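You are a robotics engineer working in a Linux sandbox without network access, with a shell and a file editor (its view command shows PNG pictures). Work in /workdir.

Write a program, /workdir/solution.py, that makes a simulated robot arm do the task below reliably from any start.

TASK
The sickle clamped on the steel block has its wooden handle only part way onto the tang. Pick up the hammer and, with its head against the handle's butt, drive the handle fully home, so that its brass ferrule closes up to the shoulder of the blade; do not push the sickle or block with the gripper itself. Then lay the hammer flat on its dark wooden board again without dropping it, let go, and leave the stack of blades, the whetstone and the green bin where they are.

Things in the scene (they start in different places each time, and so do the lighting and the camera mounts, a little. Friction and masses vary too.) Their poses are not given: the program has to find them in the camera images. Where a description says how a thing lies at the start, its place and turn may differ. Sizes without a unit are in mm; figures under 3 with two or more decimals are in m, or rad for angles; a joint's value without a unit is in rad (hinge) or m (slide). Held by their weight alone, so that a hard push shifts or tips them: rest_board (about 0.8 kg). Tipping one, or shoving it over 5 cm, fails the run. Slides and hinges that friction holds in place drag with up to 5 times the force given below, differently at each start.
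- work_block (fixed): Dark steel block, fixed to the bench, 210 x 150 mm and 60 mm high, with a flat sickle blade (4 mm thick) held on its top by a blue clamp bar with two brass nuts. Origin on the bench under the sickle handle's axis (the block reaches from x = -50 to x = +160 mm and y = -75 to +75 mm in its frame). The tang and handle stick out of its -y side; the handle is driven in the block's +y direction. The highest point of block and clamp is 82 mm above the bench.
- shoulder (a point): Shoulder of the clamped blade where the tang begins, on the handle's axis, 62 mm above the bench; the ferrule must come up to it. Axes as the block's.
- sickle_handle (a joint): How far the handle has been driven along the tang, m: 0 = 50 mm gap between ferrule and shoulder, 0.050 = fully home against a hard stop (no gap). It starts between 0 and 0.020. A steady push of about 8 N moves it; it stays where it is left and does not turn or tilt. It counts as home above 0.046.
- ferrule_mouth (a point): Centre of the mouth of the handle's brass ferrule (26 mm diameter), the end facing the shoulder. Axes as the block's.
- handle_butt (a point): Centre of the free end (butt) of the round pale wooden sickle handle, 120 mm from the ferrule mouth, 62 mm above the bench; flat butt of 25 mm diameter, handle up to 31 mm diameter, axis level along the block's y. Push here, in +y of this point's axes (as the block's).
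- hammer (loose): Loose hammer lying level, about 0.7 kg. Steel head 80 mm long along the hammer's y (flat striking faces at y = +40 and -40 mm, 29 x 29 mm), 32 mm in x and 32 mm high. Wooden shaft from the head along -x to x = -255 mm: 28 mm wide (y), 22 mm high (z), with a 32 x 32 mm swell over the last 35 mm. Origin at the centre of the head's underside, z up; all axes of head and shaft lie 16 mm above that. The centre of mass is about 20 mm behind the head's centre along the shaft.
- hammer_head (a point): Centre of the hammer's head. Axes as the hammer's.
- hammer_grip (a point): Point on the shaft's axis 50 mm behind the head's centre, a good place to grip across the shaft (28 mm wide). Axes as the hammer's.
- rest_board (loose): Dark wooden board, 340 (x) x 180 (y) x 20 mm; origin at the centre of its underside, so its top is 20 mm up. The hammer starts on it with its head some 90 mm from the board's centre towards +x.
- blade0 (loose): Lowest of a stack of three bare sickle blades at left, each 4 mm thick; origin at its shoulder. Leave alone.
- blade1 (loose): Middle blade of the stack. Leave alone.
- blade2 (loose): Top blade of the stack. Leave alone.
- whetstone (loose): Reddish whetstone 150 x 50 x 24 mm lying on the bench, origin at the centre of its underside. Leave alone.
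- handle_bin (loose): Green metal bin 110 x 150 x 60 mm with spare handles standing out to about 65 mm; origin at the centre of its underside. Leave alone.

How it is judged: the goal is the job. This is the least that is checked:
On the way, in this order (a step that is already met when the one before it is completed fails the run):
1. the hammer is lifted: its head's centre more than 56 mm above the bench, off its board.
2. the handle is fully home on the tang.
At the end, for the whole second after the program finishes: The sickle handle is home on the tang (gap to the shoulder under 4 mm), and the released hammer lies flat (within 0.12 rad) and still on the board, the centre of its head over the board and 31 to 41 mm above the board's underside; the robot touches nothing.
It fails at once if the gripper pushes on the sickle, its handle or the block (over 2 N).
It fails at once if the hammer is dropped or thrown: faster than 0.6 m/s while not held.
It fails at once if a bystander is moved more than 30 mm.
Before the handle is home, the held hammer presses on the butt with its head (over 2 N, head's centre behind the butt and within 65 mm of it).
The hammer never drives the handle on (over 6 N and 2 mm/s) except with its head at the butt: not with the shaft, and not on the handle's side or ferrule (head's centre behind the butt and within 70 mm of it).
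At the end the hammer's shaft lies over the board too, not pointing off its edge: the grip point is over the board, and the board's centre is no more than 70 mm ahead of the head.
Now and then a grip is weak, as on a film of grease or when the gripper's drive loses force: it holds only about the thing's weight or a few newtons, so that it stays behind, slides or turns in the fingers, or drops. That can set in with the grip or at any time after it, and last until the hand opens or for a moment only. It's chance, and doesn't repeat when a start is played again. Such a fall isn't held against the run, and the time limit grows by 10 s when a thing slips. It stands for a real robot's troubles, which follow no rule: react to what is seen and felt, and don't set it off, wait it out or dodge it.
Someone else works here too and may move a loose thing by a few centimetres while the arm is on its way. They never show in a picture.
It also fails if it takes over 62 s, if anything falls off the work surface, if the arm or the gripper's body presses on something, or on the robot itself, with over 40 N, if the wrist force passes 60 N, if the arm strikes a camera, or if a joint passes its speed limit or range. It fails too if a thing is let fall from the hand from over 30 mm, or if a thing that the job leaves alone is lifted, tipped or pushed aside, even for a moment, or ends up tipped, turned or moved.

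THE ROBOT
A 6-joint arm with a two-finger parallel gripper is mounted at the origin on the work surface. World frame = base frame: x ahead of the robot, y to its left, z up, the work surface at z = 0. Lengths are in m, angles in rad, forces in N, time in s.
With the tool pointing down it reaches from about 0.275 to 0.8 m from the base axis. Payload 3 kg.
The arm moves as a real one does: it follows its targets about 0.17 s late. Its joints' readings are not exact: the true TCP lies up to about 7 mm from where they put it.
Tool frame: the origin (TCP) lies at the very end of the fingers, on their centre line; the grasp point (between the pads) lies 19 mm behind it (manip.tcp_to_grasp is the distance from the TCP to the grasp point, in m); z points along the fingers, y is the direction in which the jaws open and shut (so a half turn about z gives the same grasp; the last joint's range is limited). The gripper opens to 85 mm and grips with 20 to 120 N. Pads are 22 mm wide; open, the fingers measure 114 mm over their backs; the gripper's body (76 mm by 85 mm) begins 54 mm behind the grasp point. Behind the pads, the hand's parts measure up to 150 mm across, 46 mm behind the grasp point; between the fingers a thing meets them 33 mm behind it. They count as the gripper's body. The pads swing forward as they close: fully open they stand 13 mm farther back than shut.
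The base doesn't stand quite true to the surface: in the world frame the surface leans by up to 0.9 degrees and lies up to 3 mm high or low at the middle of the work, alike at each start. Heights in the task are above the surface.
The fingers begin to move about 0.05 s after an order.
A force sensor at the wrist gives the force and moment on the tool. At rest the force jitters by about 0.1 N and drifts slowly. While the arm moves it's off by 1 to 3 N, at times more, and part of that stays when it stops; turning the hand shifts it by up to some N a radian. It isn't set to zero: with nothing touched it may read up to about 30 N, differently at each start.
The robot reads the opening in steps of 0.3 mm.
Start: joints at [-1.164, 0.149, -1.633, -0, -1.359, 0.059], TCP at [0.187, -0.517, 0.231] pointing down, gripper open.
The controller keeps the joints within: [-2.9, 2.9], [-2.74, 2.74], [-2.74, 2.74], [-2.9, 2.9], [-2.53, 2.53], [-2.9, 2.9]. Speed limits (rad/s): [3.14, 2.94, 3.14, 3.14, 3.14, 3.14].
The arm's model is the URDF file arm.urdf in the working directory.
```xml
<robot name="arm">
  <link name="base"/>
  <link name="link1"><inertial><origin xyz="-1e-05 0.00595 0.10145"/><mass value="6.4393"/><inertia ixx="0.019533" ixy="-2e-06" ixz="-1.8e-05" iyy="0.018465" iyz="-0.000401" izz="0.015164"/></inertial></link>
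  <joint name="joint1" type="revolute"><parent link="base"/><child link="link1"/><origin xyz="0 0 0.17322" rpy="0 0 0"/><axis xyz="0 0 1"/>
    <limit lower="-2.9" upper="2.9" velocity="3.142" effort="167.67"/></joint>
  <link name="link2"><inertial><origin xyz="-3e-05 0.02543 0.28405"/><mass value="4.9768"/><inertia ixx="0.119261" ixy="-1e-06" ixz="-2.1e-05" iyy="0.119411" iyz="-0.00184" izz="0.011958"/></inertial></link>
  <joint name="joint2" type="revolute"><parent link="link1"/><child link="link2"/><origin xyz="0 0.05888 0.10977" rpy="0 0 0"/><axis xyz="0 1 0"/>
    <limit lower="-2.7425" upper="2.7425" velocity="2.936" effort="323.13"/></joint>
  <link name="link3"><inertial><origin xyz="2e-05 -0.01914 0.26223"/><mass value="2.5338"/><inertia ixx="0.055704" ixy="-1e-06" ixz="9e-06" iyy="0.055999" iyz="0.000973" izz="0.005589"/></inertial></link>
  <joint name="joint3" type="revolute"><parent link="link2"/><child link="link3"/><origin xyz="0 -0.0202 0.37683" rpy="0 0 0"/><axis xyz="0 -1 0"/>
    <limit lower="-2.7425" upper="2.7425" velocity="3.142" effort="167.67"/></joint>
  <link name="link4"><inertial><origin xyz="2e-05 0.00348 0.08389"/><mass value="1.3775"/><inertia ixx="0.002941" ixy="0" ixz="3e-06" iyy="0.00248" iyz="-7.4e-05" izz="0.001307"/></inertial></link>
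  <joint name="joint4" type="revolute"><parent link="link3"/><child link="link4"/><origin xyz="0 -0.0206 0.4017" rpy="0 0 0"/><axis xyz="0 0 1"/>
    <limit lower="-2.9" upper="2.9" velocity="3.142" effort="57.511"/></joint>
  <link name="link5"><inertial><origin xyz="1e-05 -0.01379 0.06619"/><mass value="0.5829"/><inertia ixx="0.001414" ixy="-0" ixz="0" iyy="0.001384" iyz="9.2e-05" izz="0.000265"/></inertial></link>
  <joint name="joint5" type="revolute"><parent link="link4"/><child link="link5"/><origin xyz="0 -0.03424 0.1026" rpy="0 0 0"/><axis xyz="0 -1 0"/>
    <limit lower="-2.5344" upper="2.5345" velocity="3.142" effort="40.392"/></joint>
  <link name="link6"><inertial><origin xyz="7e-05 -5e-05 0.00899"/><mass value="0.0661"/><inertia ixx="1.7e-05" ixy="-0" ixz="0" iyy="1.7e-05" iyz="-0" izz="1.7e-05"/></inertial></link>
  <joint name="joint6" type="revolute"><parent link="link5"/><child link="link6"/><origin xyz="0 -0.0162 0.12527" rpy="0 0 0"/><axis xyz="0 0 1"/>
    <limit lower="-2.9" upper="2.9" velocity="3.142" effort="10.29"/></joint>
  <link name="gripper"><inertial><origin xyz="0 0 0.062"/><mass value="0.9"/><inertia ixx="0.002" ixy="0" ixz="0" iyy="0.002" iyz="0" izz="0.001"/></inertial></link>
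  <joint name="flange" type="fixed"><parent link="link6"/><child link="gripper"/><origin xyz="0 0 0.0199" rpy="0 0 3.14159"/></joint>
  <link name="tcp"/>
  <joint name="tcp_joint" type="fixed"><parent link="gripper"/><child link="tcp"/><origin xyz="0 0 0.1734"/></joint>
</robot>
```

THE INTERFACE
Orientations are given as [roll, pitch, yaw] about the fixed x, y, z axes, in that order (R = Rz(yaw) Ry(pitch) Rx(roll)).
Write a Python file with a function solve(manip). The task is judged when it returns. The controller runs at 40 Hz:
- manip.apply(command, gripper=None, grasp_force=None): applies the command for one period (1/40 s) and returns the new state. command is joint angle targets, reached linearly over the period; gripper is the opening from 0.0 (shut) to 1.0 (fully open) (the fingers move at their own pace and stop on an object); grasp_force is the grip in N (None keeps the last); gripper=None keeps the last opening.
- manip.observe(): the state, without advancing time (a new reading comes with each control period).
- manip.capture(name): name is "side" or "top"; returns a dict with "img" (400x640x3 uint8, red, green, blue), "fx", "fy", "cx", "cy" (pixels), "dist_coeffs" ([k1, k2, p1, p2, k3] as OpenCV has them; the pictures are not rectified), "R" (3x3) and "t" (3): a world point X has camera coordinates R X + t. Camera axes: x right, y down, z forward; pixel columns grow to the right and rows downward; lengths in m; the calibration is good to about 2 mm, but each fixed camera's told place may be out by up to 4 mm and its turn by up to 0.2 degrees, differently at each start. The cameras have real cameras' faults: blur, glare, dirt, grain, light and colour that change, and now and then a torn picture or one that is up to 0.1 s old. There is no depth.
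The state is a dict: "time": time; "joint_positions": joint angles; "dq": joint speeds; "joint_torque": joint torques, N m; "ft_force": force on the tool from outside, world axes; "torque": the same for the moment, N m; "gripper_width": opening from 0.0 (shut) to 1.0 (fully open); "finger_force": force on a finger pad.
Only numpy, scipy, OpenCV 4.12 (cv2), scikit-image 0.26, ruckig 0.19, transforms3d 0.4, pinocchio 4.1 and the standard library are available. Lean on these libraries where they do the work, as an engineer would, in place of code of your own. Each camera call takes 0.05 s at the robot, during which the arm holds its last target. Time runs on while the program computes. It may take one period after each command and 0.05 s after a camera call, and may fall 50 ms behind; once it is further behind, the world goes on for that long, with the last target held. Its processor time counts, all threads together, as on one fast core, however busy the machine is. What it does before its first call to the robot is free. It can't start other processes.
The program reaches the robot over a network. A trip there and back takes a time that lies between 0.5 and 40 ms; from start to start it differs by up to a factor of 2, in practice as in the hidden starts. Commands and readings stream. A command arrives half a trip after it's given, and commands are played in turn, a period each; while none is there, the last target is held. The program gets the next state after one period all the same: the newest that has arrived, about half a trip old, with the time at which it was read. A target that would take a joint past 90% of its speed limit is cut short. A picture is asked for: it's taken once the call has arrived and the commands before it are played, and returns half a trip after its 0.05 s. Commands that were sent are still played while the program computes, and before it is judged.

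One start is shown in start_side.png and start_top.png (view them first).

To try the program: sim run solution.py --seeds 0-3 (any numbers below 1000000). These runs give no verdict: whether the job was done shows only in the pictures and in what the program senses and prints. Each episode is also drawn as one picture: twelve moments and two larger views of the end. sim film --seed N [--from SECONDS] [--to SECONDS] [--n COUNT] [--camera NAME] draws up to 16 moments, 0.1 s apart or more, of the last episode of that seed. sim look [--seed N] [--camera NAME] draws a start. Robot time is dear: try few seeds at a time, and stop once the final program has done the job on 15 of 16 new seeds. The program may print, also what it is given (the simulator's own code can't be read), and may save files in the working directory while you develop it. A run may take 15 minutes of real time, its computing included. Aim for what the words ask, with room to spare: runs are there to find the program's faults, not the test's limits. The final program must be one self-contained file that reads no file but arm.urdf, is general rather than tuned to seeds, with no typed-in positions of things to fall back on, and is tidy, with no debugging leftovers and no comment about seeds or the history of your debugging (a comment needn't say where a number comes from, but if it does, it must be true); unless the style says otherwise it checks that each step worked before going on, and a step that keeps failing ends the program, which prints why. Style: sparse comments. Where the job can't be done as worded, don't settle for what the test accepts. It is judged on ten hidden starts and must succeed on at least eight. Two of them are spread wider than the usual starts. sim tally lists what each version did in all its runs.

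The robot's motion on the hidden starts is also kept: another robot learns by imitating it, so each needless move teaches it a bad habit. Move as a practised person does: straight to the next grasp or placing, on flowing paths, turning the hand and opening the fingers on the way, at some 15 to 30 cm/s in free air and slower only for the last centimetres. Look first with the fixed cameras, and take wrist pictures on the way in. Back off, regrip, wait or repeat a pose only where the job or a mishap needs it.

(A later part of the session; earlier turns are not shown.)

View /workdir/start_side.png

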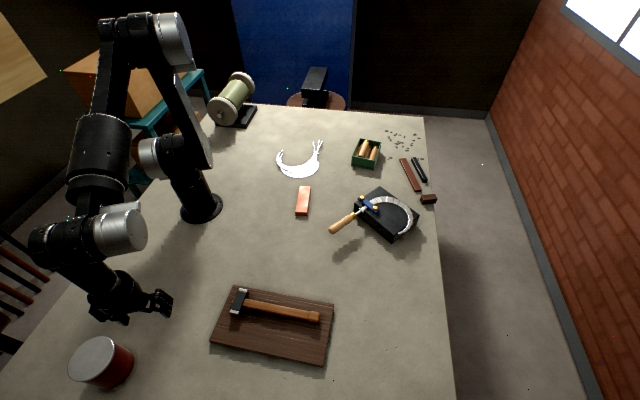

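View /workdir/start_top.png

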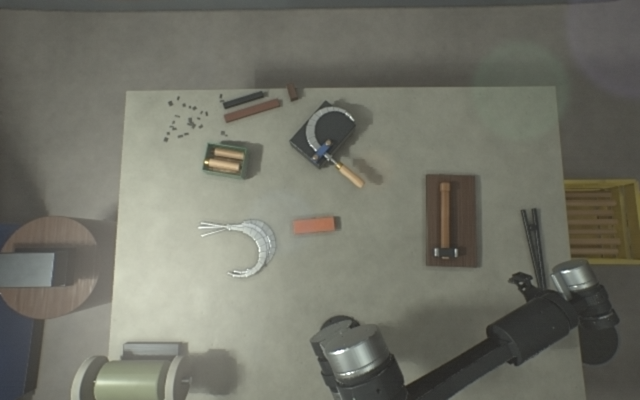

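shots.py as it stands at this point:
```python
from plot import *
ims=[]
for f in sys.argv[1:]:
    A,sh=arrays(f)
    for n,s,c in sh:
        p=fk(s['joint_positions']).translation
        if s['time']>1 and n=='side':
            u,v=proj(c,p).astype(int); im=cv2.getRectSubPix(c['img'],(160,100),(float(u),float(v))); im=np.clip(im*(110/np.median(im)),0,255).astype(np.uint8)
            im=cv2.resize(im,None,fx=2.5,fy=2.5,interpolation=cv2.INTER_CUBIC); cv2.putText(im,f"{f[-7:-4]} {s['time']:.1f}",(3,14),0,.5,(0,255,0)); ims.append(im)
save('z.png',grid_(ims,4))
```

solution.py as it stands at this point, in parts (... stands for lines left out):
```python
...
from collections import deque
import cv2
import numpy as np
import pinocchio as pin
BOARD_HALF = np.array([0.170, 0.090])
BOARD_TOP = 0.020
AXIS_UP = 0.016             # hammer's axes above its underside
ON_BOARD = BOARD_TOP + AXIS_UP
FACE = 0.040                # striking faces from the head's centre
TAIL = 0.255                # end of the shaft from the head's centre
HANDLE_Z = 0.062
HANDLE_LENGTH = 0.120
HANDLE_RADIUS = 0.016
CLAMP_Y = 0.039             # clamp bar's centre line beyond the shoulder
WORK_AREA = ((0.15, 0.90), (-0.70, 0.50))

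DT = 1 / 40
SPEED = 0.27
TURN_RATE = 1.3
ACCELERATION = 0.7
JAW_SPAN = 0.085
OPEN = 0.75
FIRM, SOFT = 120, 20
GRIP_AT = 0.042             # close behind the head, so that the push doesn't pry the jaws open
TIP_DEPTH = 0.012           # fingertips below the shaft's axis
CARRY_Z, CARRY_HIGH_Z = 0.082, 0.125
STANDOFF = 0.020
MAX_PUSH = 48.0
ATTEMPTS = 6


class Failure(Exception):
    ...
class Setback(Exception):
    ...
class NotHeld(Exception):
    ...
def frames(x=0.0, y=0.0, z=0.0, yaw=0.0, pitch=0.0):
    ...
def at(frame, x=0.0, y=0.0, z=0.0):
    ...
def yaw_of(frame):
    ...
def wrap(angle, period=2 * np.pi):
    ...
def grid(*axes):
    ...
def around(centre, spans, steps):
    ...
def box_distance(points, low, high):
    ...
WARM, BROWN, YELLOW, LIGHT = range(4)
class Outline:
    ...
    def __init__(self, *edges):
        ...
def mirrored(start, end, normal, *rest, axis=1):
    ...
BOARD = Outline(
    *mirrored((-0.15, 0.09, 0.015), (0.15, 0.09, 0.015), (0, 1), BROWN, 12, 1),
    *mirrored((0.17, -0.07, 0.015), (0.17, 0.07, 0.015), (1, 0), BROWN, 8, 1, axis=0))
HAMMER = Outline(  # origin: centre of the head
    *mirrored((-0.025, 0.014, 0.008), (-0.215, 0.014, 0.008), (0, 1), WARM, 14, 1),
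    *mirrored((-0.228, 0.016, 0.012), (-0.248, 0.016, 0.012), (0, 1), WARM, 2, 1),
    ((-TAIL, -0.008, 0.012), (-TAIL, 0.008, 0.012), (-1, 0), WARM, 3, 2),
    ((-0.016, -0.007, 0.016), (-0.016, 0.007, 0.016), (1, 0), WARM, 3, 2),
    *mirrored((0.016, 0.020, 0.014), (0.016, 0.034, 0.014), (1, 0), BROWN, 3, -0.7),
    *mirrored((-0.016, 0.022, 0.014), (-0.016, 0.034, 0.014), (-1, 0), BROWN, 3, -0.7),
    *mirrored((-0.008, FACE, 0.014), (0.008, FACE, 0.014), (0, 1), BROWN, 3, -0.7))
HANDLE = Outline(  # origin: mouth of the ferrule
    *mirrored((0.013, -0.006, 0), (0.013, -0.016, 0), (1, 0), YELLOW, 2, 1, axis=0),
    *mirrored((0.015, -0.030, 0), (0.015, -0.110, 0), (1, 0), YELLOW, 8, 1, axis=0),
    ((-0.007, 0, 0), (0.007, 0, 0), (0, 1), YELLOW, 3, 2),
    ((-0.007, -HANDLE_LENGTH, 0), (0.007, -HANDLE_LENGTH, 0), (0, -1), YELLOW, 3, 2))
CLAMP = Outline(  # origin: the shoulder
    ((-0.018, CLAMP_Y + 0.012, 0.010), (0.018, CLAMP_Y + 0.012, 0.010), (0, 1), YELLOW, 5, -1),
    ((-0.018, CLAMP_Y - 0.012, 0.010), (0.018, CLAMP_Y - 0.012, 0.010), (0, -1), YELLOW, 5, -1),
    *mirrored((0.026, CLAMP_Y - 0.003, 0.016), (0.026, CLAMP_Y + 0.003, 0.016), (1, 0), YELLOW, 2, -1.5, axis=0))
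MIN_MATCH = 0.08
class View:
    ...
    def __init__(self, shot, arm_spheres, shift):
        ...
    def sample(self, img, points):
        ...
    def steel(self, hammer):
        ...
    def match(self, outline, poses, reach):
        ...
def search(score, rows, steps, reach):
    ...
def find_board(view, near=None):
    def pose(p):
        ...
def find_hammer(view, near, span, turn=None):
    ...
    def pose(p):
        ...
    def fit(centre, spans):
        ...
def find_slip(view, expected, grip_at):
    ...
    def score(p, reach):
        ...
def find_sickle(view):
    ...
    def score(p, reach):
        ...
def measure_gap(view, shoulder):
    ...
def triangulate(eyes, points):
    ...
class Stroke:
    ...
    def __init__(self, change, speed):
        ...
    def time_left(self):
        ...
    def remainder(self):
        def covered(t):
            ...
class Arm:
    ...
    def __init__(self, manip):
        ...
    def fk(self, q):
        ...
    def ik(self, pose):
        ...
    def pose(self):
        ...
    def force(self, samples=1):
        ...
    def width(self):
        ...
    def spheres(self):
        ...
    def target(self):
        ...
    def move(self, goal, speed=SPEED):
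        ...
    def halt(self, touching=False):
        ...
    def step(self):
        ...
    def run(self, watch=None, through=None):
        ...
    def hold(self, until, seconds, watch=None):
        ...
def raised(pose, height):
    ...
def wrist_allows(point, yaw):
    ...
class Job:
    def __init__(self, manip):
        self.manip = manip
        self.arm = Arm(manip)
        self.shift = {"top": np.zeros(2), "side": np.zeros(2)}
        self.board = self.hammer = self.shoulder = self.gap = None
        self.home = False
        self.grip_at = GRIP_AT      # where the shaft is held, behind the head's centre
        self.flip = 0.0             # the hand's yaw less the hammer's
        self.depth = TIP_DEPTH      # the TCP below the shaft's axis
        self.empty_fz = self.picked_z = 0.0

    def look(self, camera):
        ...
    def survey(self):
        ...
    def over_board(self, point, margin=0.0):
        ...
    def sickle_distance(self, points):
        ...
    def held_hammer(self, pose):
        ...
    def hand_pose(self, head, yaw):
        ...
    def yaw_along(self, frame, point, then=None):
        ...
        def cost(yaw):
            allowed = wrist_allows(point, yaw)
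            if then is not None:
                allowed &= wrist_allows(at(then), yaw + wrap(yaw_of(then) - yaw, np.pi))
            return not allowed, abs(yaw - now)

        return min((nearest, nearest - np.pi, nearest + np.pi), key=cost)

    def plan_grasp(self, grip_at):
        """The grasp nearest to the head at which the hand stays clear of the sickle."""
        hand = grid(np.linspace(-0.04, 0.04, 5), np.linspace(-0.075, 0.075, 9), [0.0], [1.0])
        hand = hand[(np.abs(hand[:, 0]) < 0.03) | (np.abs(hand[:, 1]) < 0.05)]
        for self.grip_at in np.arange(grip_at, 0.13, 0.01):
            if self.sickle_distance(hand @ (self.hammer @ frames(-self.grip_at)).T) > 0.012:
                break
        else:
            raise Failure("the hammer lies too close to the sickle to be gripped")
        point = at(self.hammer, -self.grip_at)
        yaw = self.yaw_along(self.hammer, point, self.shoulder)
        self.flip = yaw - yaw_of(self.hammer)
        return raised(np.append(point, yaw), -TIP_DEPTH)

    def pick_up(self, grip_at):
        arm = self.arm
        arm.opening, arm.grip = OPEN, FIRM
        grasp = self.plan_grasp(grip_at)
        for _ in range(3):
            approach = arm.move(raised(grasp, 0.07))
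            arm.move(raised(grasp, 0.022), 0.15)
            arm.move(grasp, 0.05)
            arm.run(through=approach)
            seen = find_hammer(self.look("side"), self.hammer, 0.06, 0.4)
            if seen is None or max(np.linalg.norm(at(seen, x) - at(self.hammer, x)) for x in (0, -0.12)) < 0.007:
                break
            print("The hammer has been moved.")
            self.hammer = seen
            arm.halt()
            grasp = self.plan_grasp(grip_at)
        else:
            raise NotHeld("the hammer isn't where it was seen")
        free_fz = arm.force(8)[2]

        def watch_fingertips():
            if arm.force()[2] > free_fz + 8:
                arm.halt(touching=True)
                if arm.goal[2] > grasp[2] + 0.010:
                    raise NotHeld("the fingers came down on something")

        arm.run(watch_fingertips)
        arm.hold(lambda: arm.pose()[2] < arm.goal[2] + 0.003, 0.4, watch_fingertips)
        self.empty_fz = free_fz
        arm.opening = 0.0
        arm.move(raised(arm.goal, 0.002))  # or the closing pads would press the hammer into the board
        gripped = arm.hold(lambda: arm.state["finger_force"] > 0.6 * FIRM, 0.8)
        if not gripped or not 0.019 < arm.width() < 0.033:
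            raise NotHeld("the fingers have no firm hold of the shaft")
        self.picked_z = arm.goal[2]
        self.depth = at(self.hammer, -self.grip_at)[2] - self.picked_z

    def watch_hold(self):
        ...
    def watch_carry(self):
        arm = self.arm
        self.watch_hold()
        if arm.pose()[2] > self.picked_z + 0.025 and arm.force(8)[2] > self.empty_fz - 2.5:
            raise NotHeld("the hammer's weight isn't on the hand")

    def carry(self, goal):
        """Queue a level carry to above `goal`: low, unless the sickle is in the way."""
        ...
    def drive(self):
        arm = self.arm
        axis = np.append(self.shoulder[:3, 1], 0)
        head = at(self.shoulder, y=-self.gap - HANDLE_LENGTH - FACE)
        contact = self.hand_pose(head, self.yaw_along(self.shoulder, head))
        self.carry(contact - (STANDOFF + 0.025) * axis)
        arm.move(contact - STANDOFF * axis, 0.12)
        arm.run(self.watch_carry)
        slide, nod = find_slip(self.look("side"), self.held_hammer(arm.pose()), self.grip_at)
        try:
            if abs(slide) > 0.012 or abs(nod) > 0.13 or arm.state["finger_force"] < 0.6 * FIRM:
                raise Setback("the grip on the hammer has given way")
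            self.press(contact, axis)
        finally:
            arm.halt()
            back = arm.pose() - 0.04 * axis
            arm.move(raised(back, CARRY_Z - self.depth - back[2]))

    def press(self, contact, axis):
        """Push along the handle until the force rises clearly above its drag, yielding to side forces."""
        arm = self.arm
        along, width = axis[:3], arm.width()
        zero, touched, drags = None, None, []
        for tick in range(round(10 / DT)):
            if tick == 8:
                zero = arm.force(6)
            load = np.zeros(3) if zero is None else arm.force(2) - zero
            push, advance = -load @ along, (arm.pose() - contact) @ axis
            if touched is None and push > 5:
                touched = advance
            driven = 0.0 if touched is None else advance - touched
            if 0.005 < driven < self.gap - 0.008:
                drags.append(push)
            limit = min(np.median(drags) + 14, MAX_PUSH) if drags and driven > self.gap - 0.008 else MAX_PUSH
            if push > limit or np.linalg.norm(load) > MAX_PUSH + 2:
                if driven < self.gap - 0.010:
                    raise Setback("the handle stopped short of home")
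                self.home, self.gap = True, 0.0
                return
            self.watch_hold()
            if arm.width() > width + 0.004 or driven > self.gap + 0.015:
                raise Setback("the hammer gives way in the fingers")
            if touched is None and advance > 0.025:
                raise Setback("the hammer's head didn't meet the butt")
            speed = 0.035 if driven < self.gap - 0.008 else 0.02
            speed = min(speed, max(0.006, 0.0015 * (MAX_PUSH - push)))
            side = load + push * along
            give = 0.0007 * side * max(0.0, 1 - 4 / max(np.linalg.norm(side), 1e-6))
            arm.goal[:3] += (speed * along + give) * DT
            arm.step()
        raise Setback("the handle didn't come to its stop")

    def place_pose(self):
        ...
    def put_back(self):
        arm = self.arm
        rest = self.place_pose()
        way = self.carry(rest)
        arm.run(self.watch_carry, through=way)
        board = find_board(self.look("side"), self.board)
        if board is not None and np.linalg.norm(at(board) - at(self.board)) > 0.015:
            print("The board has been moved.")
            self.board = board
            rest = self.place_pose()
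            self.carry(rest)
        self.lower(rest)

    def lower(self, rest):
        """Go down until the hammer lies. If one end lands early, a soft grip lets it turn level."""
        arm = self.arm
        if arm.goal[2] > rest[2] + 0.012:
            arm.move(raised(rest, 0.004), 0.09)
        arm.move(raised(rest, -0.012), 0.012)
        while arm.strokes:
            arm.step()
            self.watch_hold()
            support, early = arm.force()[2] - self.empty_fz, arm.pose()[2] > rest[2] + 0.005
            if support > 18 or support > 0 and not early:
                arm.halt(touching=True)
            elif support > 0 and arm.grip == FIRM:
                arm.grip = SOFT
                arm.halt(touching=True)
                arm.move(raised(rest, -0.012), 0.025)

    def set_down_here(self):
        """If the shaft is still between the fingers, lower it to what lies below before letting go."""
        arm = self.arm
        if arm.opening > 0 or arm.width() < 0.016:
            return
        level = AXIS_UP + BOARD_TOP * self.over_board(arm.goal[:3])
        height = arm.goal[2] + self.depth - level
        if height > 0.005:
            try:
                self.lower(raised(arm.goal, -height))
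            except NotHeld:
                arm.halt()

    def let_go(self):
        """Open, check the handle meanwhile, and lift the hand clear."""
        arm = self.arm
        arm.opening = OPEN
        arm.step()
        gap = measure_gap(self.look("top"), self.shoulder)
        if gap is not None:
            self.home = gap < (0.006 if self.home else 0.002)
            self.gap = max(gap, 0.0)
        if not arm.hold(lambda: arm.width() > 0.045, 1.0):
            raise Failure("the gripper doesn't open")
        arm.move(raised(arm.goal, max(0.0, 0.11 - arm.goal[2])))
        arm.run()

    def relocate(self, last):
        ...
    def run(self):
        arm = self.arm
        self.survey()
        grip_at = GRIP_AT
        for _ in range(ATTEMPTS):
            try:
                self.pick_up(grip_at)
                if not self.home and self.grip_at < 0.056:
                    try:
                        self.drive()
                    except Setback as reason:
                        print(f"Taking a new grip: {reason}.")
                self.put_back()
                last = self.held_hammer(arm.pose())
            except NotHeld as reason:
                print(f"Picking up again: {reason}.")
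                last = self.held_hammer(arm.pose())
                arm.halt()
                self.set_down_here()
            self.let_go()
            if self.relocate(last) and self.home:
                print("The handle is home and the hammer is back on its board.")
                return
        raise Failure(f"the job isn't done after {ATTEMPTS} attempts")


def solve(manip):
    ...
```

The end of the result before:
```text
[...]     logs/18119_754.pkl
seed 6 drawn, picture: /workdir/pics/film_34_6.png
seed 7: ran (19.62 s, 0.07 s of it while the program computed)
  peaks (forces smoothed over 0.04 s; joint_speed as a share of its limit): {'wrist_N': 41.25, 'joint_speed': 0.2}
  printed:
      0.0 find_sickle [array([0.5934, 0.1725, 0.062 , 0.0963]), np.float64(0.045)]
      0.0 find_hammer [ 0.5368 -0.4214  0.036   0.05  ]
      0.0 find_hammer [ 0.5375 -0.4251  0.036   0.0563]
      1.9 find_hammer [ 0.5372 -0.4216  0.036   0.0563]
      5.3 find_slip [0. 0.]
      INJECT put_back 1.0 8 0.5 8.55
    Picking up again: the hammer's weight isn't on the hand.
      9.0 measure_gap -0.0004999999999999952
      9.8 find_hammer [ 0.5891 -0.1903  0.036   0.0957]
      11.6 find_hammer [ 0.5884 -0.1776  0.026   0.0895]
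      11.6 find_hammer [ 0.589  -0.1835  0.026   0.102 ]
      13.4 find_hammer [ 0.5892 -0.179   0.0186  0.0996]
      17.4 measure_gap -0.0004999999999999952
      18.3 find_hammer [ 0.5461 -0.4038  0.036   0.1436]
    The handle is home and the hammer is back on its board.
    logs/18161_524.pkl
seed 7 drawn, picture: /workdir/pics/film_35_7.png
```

```bash
cd /workdir; python shots.py logs/18035_339.pkl logs/18085_814.pkl logs/18119_754.pkl; python plot.py logs/18035_339.pkl
```

View /workdir/z.png

View /workdir/p.png

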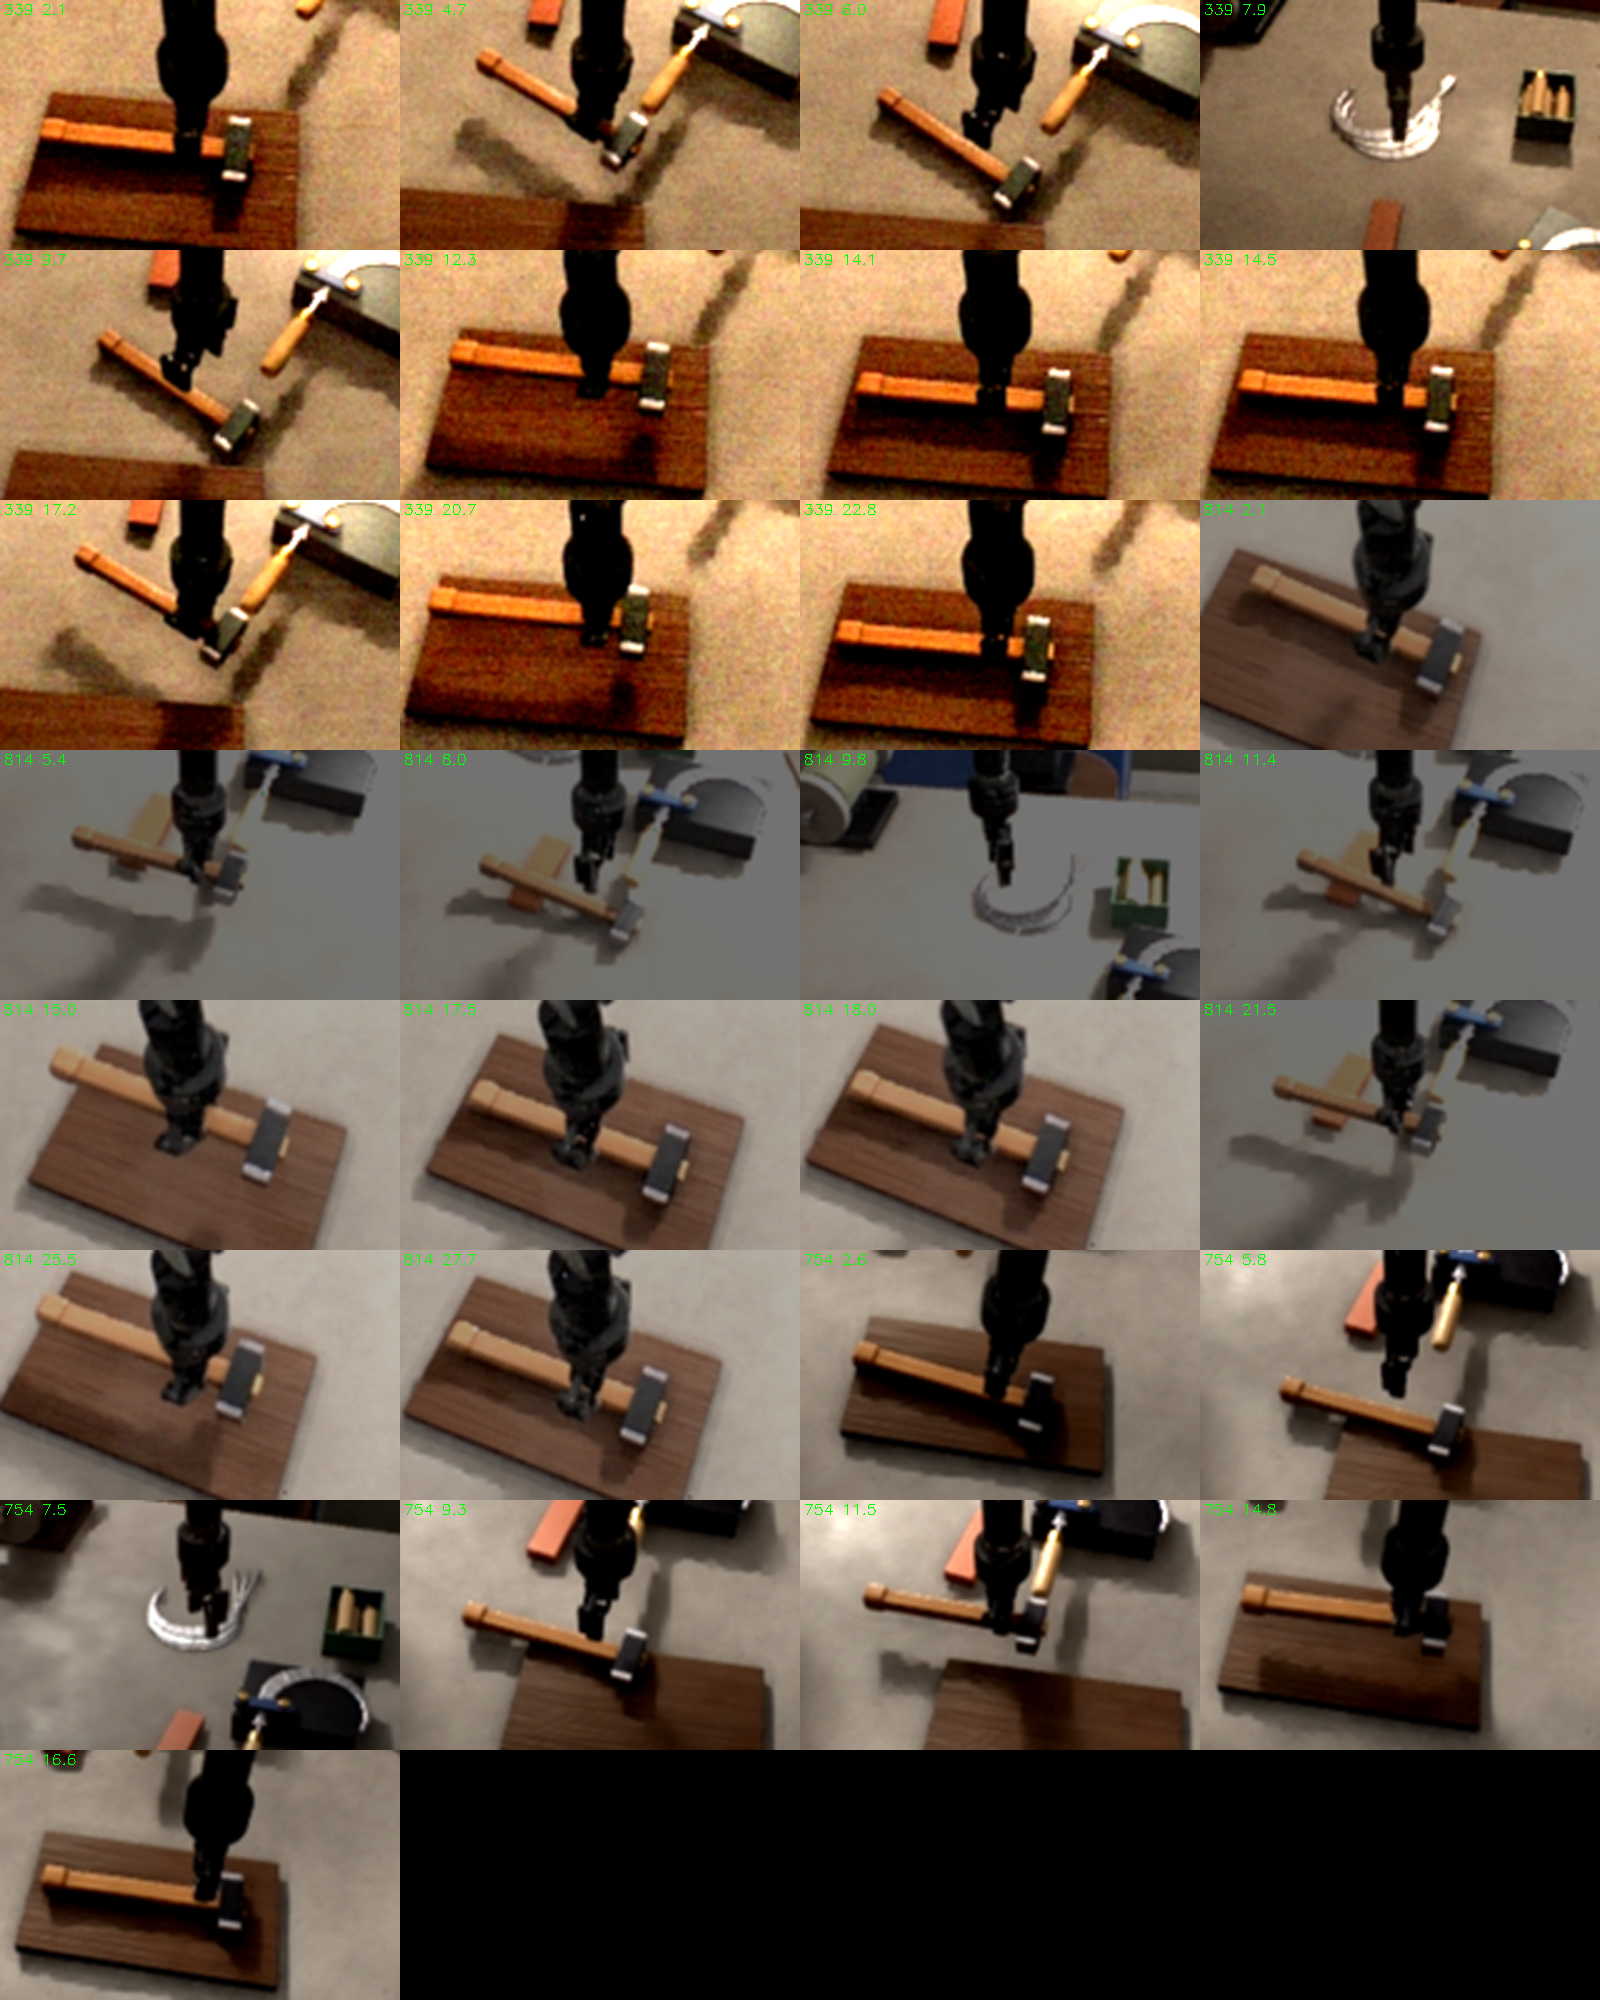

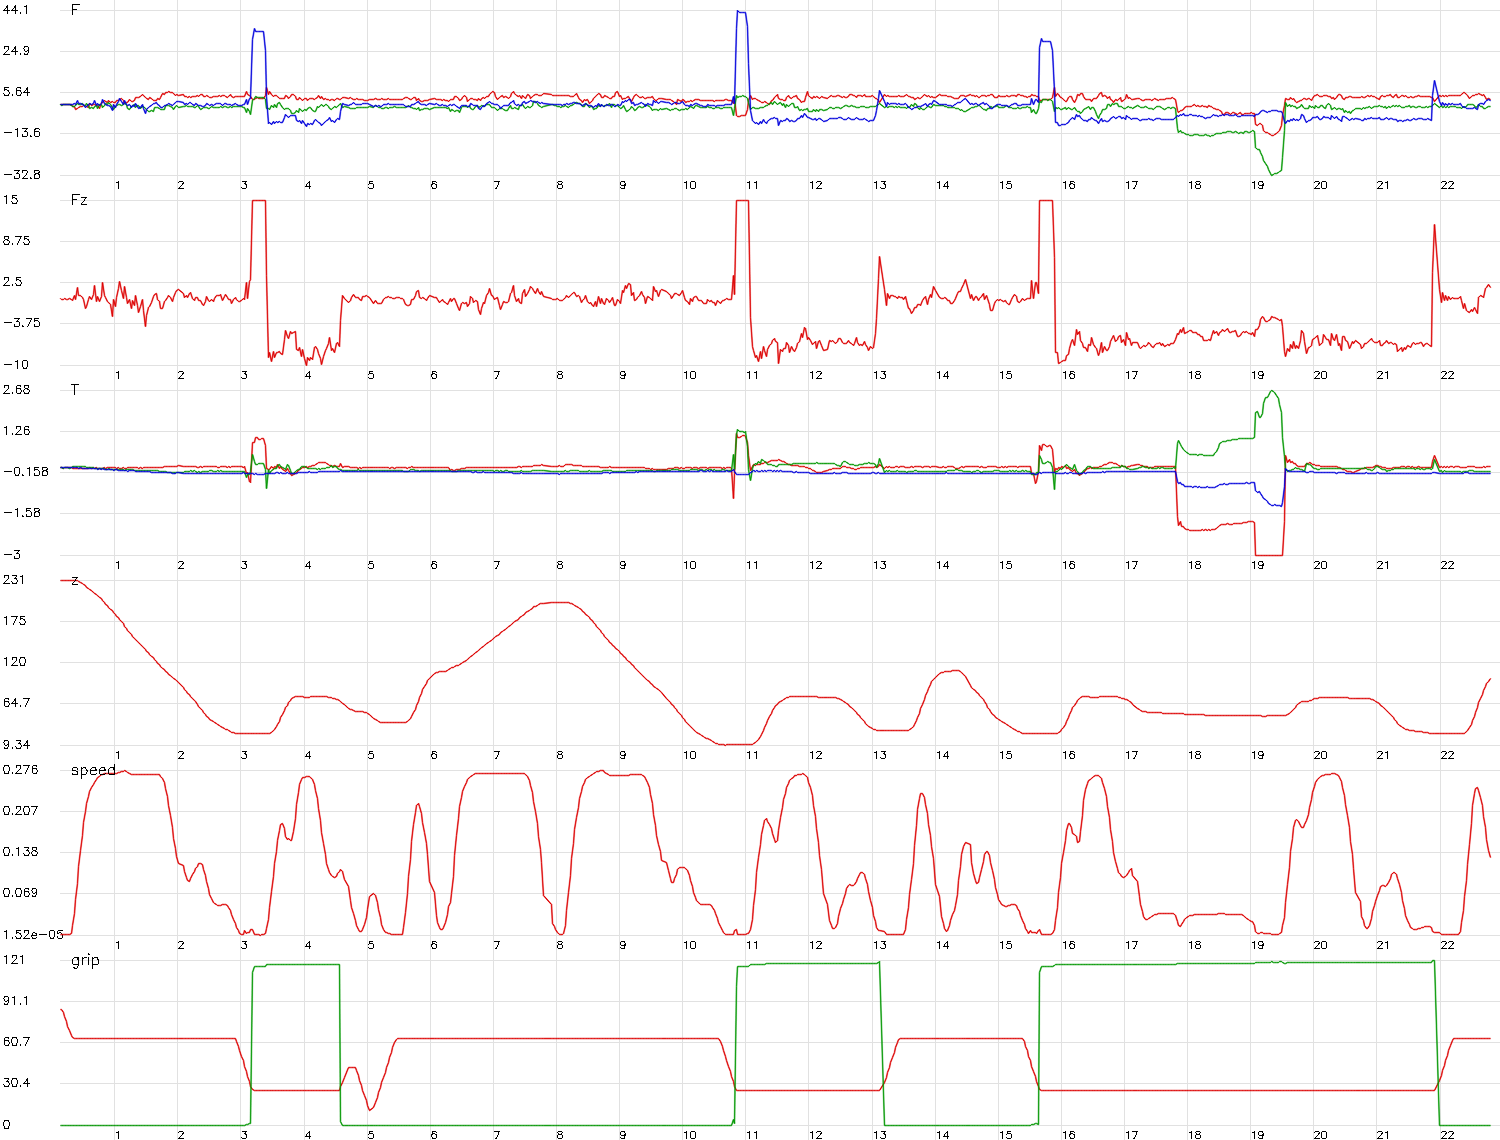

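```bash
cd /workdir; python - <<'E'
s=open('solution.py').read()
def rep(a,b):
    global s
    assert s.count(a)==1,a
    s=s.replace(a,b)
rep("FIRM, SOFT = 120, 20","FIRM, LIGHT_GRIP, SOFT = 120, 40, 20")
s=s.replace("FIRM, LIGHT_GRIP, SOFT = 120, 40, 20","FIRM, MILD, SOFT = 120, 40, 20")
rep("TIP_DEPTH = 0.012 ","TIP_DEPTH = 0.011 ")
rep("arm.opening, arm.grip = OPEN, FIRM","arm.opening, arm.grip = OPEN, MILD")
rep('''        arm.move(raised(arm.goal, 0.002))  # or the closing pads would press the hammer into the board
''','')
rep('''lambda: arm.state["finger_force"] > 0.6 * FIRM, 0.8)''','''lambda: arm.state["finger_force"] > 0.6 * MILD, 0.8)''')
rep('''        self.watch_hold()
        if arm.pose()[2] > self.picked_z + 0.025 and arm.force(8)[2] > self.empty_fz - 2.5:
''','''        self.watch_hold()
        # Tighten only at lift-off: squeezing swings the pads forward and would press the hammer down.
        if arm.force()[2] < self.empty_fz - 3 or arm.pose()[2] > self.picked_z + 0.004:
            arm.grip = FIRM
        if arm.pose()[2] > self.picked_z + 0.025 and arm.force(8)[2] > self.empty_fz - 2.5:
''')
rep('''            self.press(contact, axis)
        finally:
            arm.halt()
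            back = arm.pose() - 0.04 * axis
            arm.move(raised(back, CARRY_Z - self.depth - back[2]))
''','''            self.press(contact, axis)
        except (Setback, NotHeld):
            self.back_off(axis)
            arm.run()
            raise
        self.back_off(axis)

    def back_off(self, axis):
        back = self.arm.pose() - 0.04 * axis
        self.arm.move(raised(back, CARRY_Z - self.depth - back[2]))
''')
rep('''        way = self.carry(rest)
        arm.run(self.watch_carry, through=way)
''','''        way = self.carry(rest)
        self.descend(rest)
        arm.run(self.watch_carry, through=way)
''')
rep('''            rest = self.place_pose()
            self.carry(rest)
        self.lower(rest)

    def lower(self, rest):
        """Go down until the hammer lies. If one end lands early, a soft grip lets it turn level."""
        arm = self.arm
        if arm.goal[2] > rest[2] + 0.012:
            arm.move(raised(rest, 0.004), 0.09)
        arm.move(raised(rest, -0.012), 0.012)
''','''            rest = self.place_pose()
            arm.halt()
            self.carry(rest)
            self.descend(rest)
        self.land(rest)

    def descend(self, rest):
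        if self.arm.goal[2] > rest[2] + 0.008:
            self.arm.move(raised(rest, 0.004), 0.09)
        self.arm.move(raised(rest, -0.012), 0.012)

    def land(self, rest):
        """Play the descent until the hammer lies. If one end lands early, a soft grip lets it turn level."""
        arm = self.arm
''')
rep("support > 0 and arm.grip == FIRM","support > 0 and arm.grip != SOFT")
rep('''            try:
                self.lower(raised(arm.goal, -height))
''','''            rest = raised(arm.goal, -height)
            self.descend(rest)
            try:
                self.land(rest)
''')
rep("self.home = gap < (0.006 if self.home else 0.002)","self.home = self.home and gap < 0.006")
rep("zero, touched, drags = None, None, []","zero, touched, drags = None, None, self.drags")
rep("        self.home = False\n","        self.home = False\n        self.drags = []             # push forces felt while the handle slid\n")
rep("        self.grip_at = GRIP_AT      #","        self.nearest_grip = GRIP_AT\n        self.grip_at = GRIP_AT      #")
rep("def plan_grasp(self, grip_at):","def plan_grasp(self):")
rep("np.arange(grip_at, 0.13, 0.01)","np.arange(self.nearest_grip, 0.13, 0.01)")
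rep("def pick_up(self, grip_at):","def pick_up(self):")
s=s.replace("self.plan_grasp(grip_at)","self.plan_grasp()")
rep("        grip_at = GRIP_AT\n        for","        for")
rep("self.pick_up(grip_at)","self.pick_up()")
rep('''                    raise NotHeld("the fingers came''','''                    self.nearest_grip = GRIP_AT + 0.010
                    raise NotHeld("the fingers came''')
open('solution.py','w').write(s)
d=open('devtail.txt').read().replace("'lower'","'land'").replace("    finally: L.dump()","    finally: L.dump(); j=PH.get('job'); print('  drag',j and j.drags and round(float(np.median(j.drags)),1))")
open('devtail.txt','w').write(d)
E
cat >> inj.txt <<'E'
def persist(phase,dt,opening):
    st={'s':0}
    def hook(g,f):
        if st['s']==0 and PH.get('phase')==phase and _now()-PH['t0']>dt: st['s']=1; print('  INJECT weak',round(_now(),2))
        if st['s']==1:
            if g>0: st['s']=2
            else: return opening,f
        return g,f
    return hook
E
cat > t.sh <<'E'
(cat solution.py devtail.txt inj.txt; echo "HOOK=$2") > dev_$1.py; sim run dev_$1.py --seeds $1 | grep -v '^1 run'; rm dev_$1.py
E
sh t.sh 8 "mk('drive',0.7,10,.325)";  sh t.sh 9 "persist('drive',0.0,.326)"; sh t.sh 10 "mk('put_back',0.6,10,.322)"
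```

```text
seed 8: ran (11.62 s, 0.05 s of it while the program computed)
  peaks (forces smoothed over 0.04 s; joint_speed as a share of its limit): {'wrist_N': 37.77, 'joint_speed': 0.25}
  printed:
      0.0 find_sickle [array([0.4949, 0.0826, 0.062 , 0.1225]), np.float64(0.034)]
      0.0 find_hammer [ 0.6411 -0.258   0.036   0.12  ]
      0.0 find_hammer [ 0.6427 -0.2633  0.036   0.1138]
      2.4 find_hammer [ 0.642  -0.2593  0.036   0.1138]
      INJECT drive 0.7 10 0.325 4.31
      5.1 find_slip [0. 0.]
      9.4 measure_gap 0.0015000000000000065
      10.3 find_hammer [ 0.6415 -0.2718  0.036  -0.1591]
    The handle is home and the hammer is back on its board.
    logs/18276_751.pkl
      drag 12.9
seed 8 drawn, picture: /workdir/pics/film_36_8.png
seed 9: ran (27.51 s, 0.05 s of it while the program computed)
  peaks (forces smoothed over 0.04 s; joint_speed as a share of its limit): {'wrist_N': 34.15, 'joint_speed': 0.18}
  printed:
      0.0 find_sickle [array([ 0.6646,  0.1254,  0.062 , -0.1094]), np.float64(0.036000000000000004)]
      0.0 find_hammer [ 0.5687 -0.3954  0.036  -0.4044]
      0.0 find_hammer [ 0.5648 -0.4     0.036  -0.3919]
      2.0 find_hammer [ 0.568  -0.396   0.036  -0.3919]
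      INJECT weak 3.21
    Picking up again: the hammer's weight isn't on the hand.
      7.0 measure_gap 0.03500000000000004
      7.9 find_hammer [ 0.6315 -0.1245  0.036  -0.1006]
      9.7 find_hammer [ 0.6299 -0.1125  0.026  -0.1068]
      9.7 find_hammer [ 0.6308 -0.1177  0.026  -0.0943]
      11.7 find_hammer [ 0.6296 -0.1126  0.0194 -0.0972]
      13.9 find_slip [0. 0.]
    Picking up again: the hammer's weight isn't on the hand.
      16.8 measure_gap -0.0009999999999999957
      17.7 find_hammer [ 0.6451 -0.0383  0.036  -0.1109]
      19.6 find_hammer [ 0.6426 -0.0271  0.026  -0.1234]
      19.6 find_hammer [ 0.6436 -0.03    0.026  -0.1047]
      21.4 find_hammer [ 0.6428 -0.0273  0.0223 -0.1204]
      25.5 measure_gap 5.204170427930421e-18
      26.2 find_hammer [ 0.5272 -0.3812  0.036  -0.1618]
    The handle is home and the hammer is back on its board.
    logs/18318_184.pkl
      drag 13.3
seed 9 drawn, picture: /workdir/pics/film_37_9.png
seed 10: ran (11.05 s, 0.05 s of it while the program computed)
  peaks (forces smoothed over 0.04 s; joint_speed as a share of its limit): {'wrist_N': 36.32, 'joint_speed': 0.25}
  printed:
      0.0 find_sickle [array([ 0.5971,  0.0619,  0.062 , -0.2581]), np.float64(0.04)]
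      0.0 find_hammer [ 0.6082 -0.2231  0.036  -0.0125]
      0.0 find_hammer [ 0.6075 -0.2222  0.036   0.0125]
      2.4 find_hammer [ 0.6078 -0.2191  0.036   0.025 ]
      4.9 find_slip [0. 0.]
      INJECT put_back 0.6 10 0.322 7.57
      8.8 measure_gap -0.0014999999999999961
      9.7 find_hammer [ 0.6083 -0.2318  0.036  -0.0059]
    The handle is home and the hammer is back on its board.
    logs/18341_39.pkl
      drag 12.5
seed 10 drawn, picture: /workdir/pics/film_38_10.png
```

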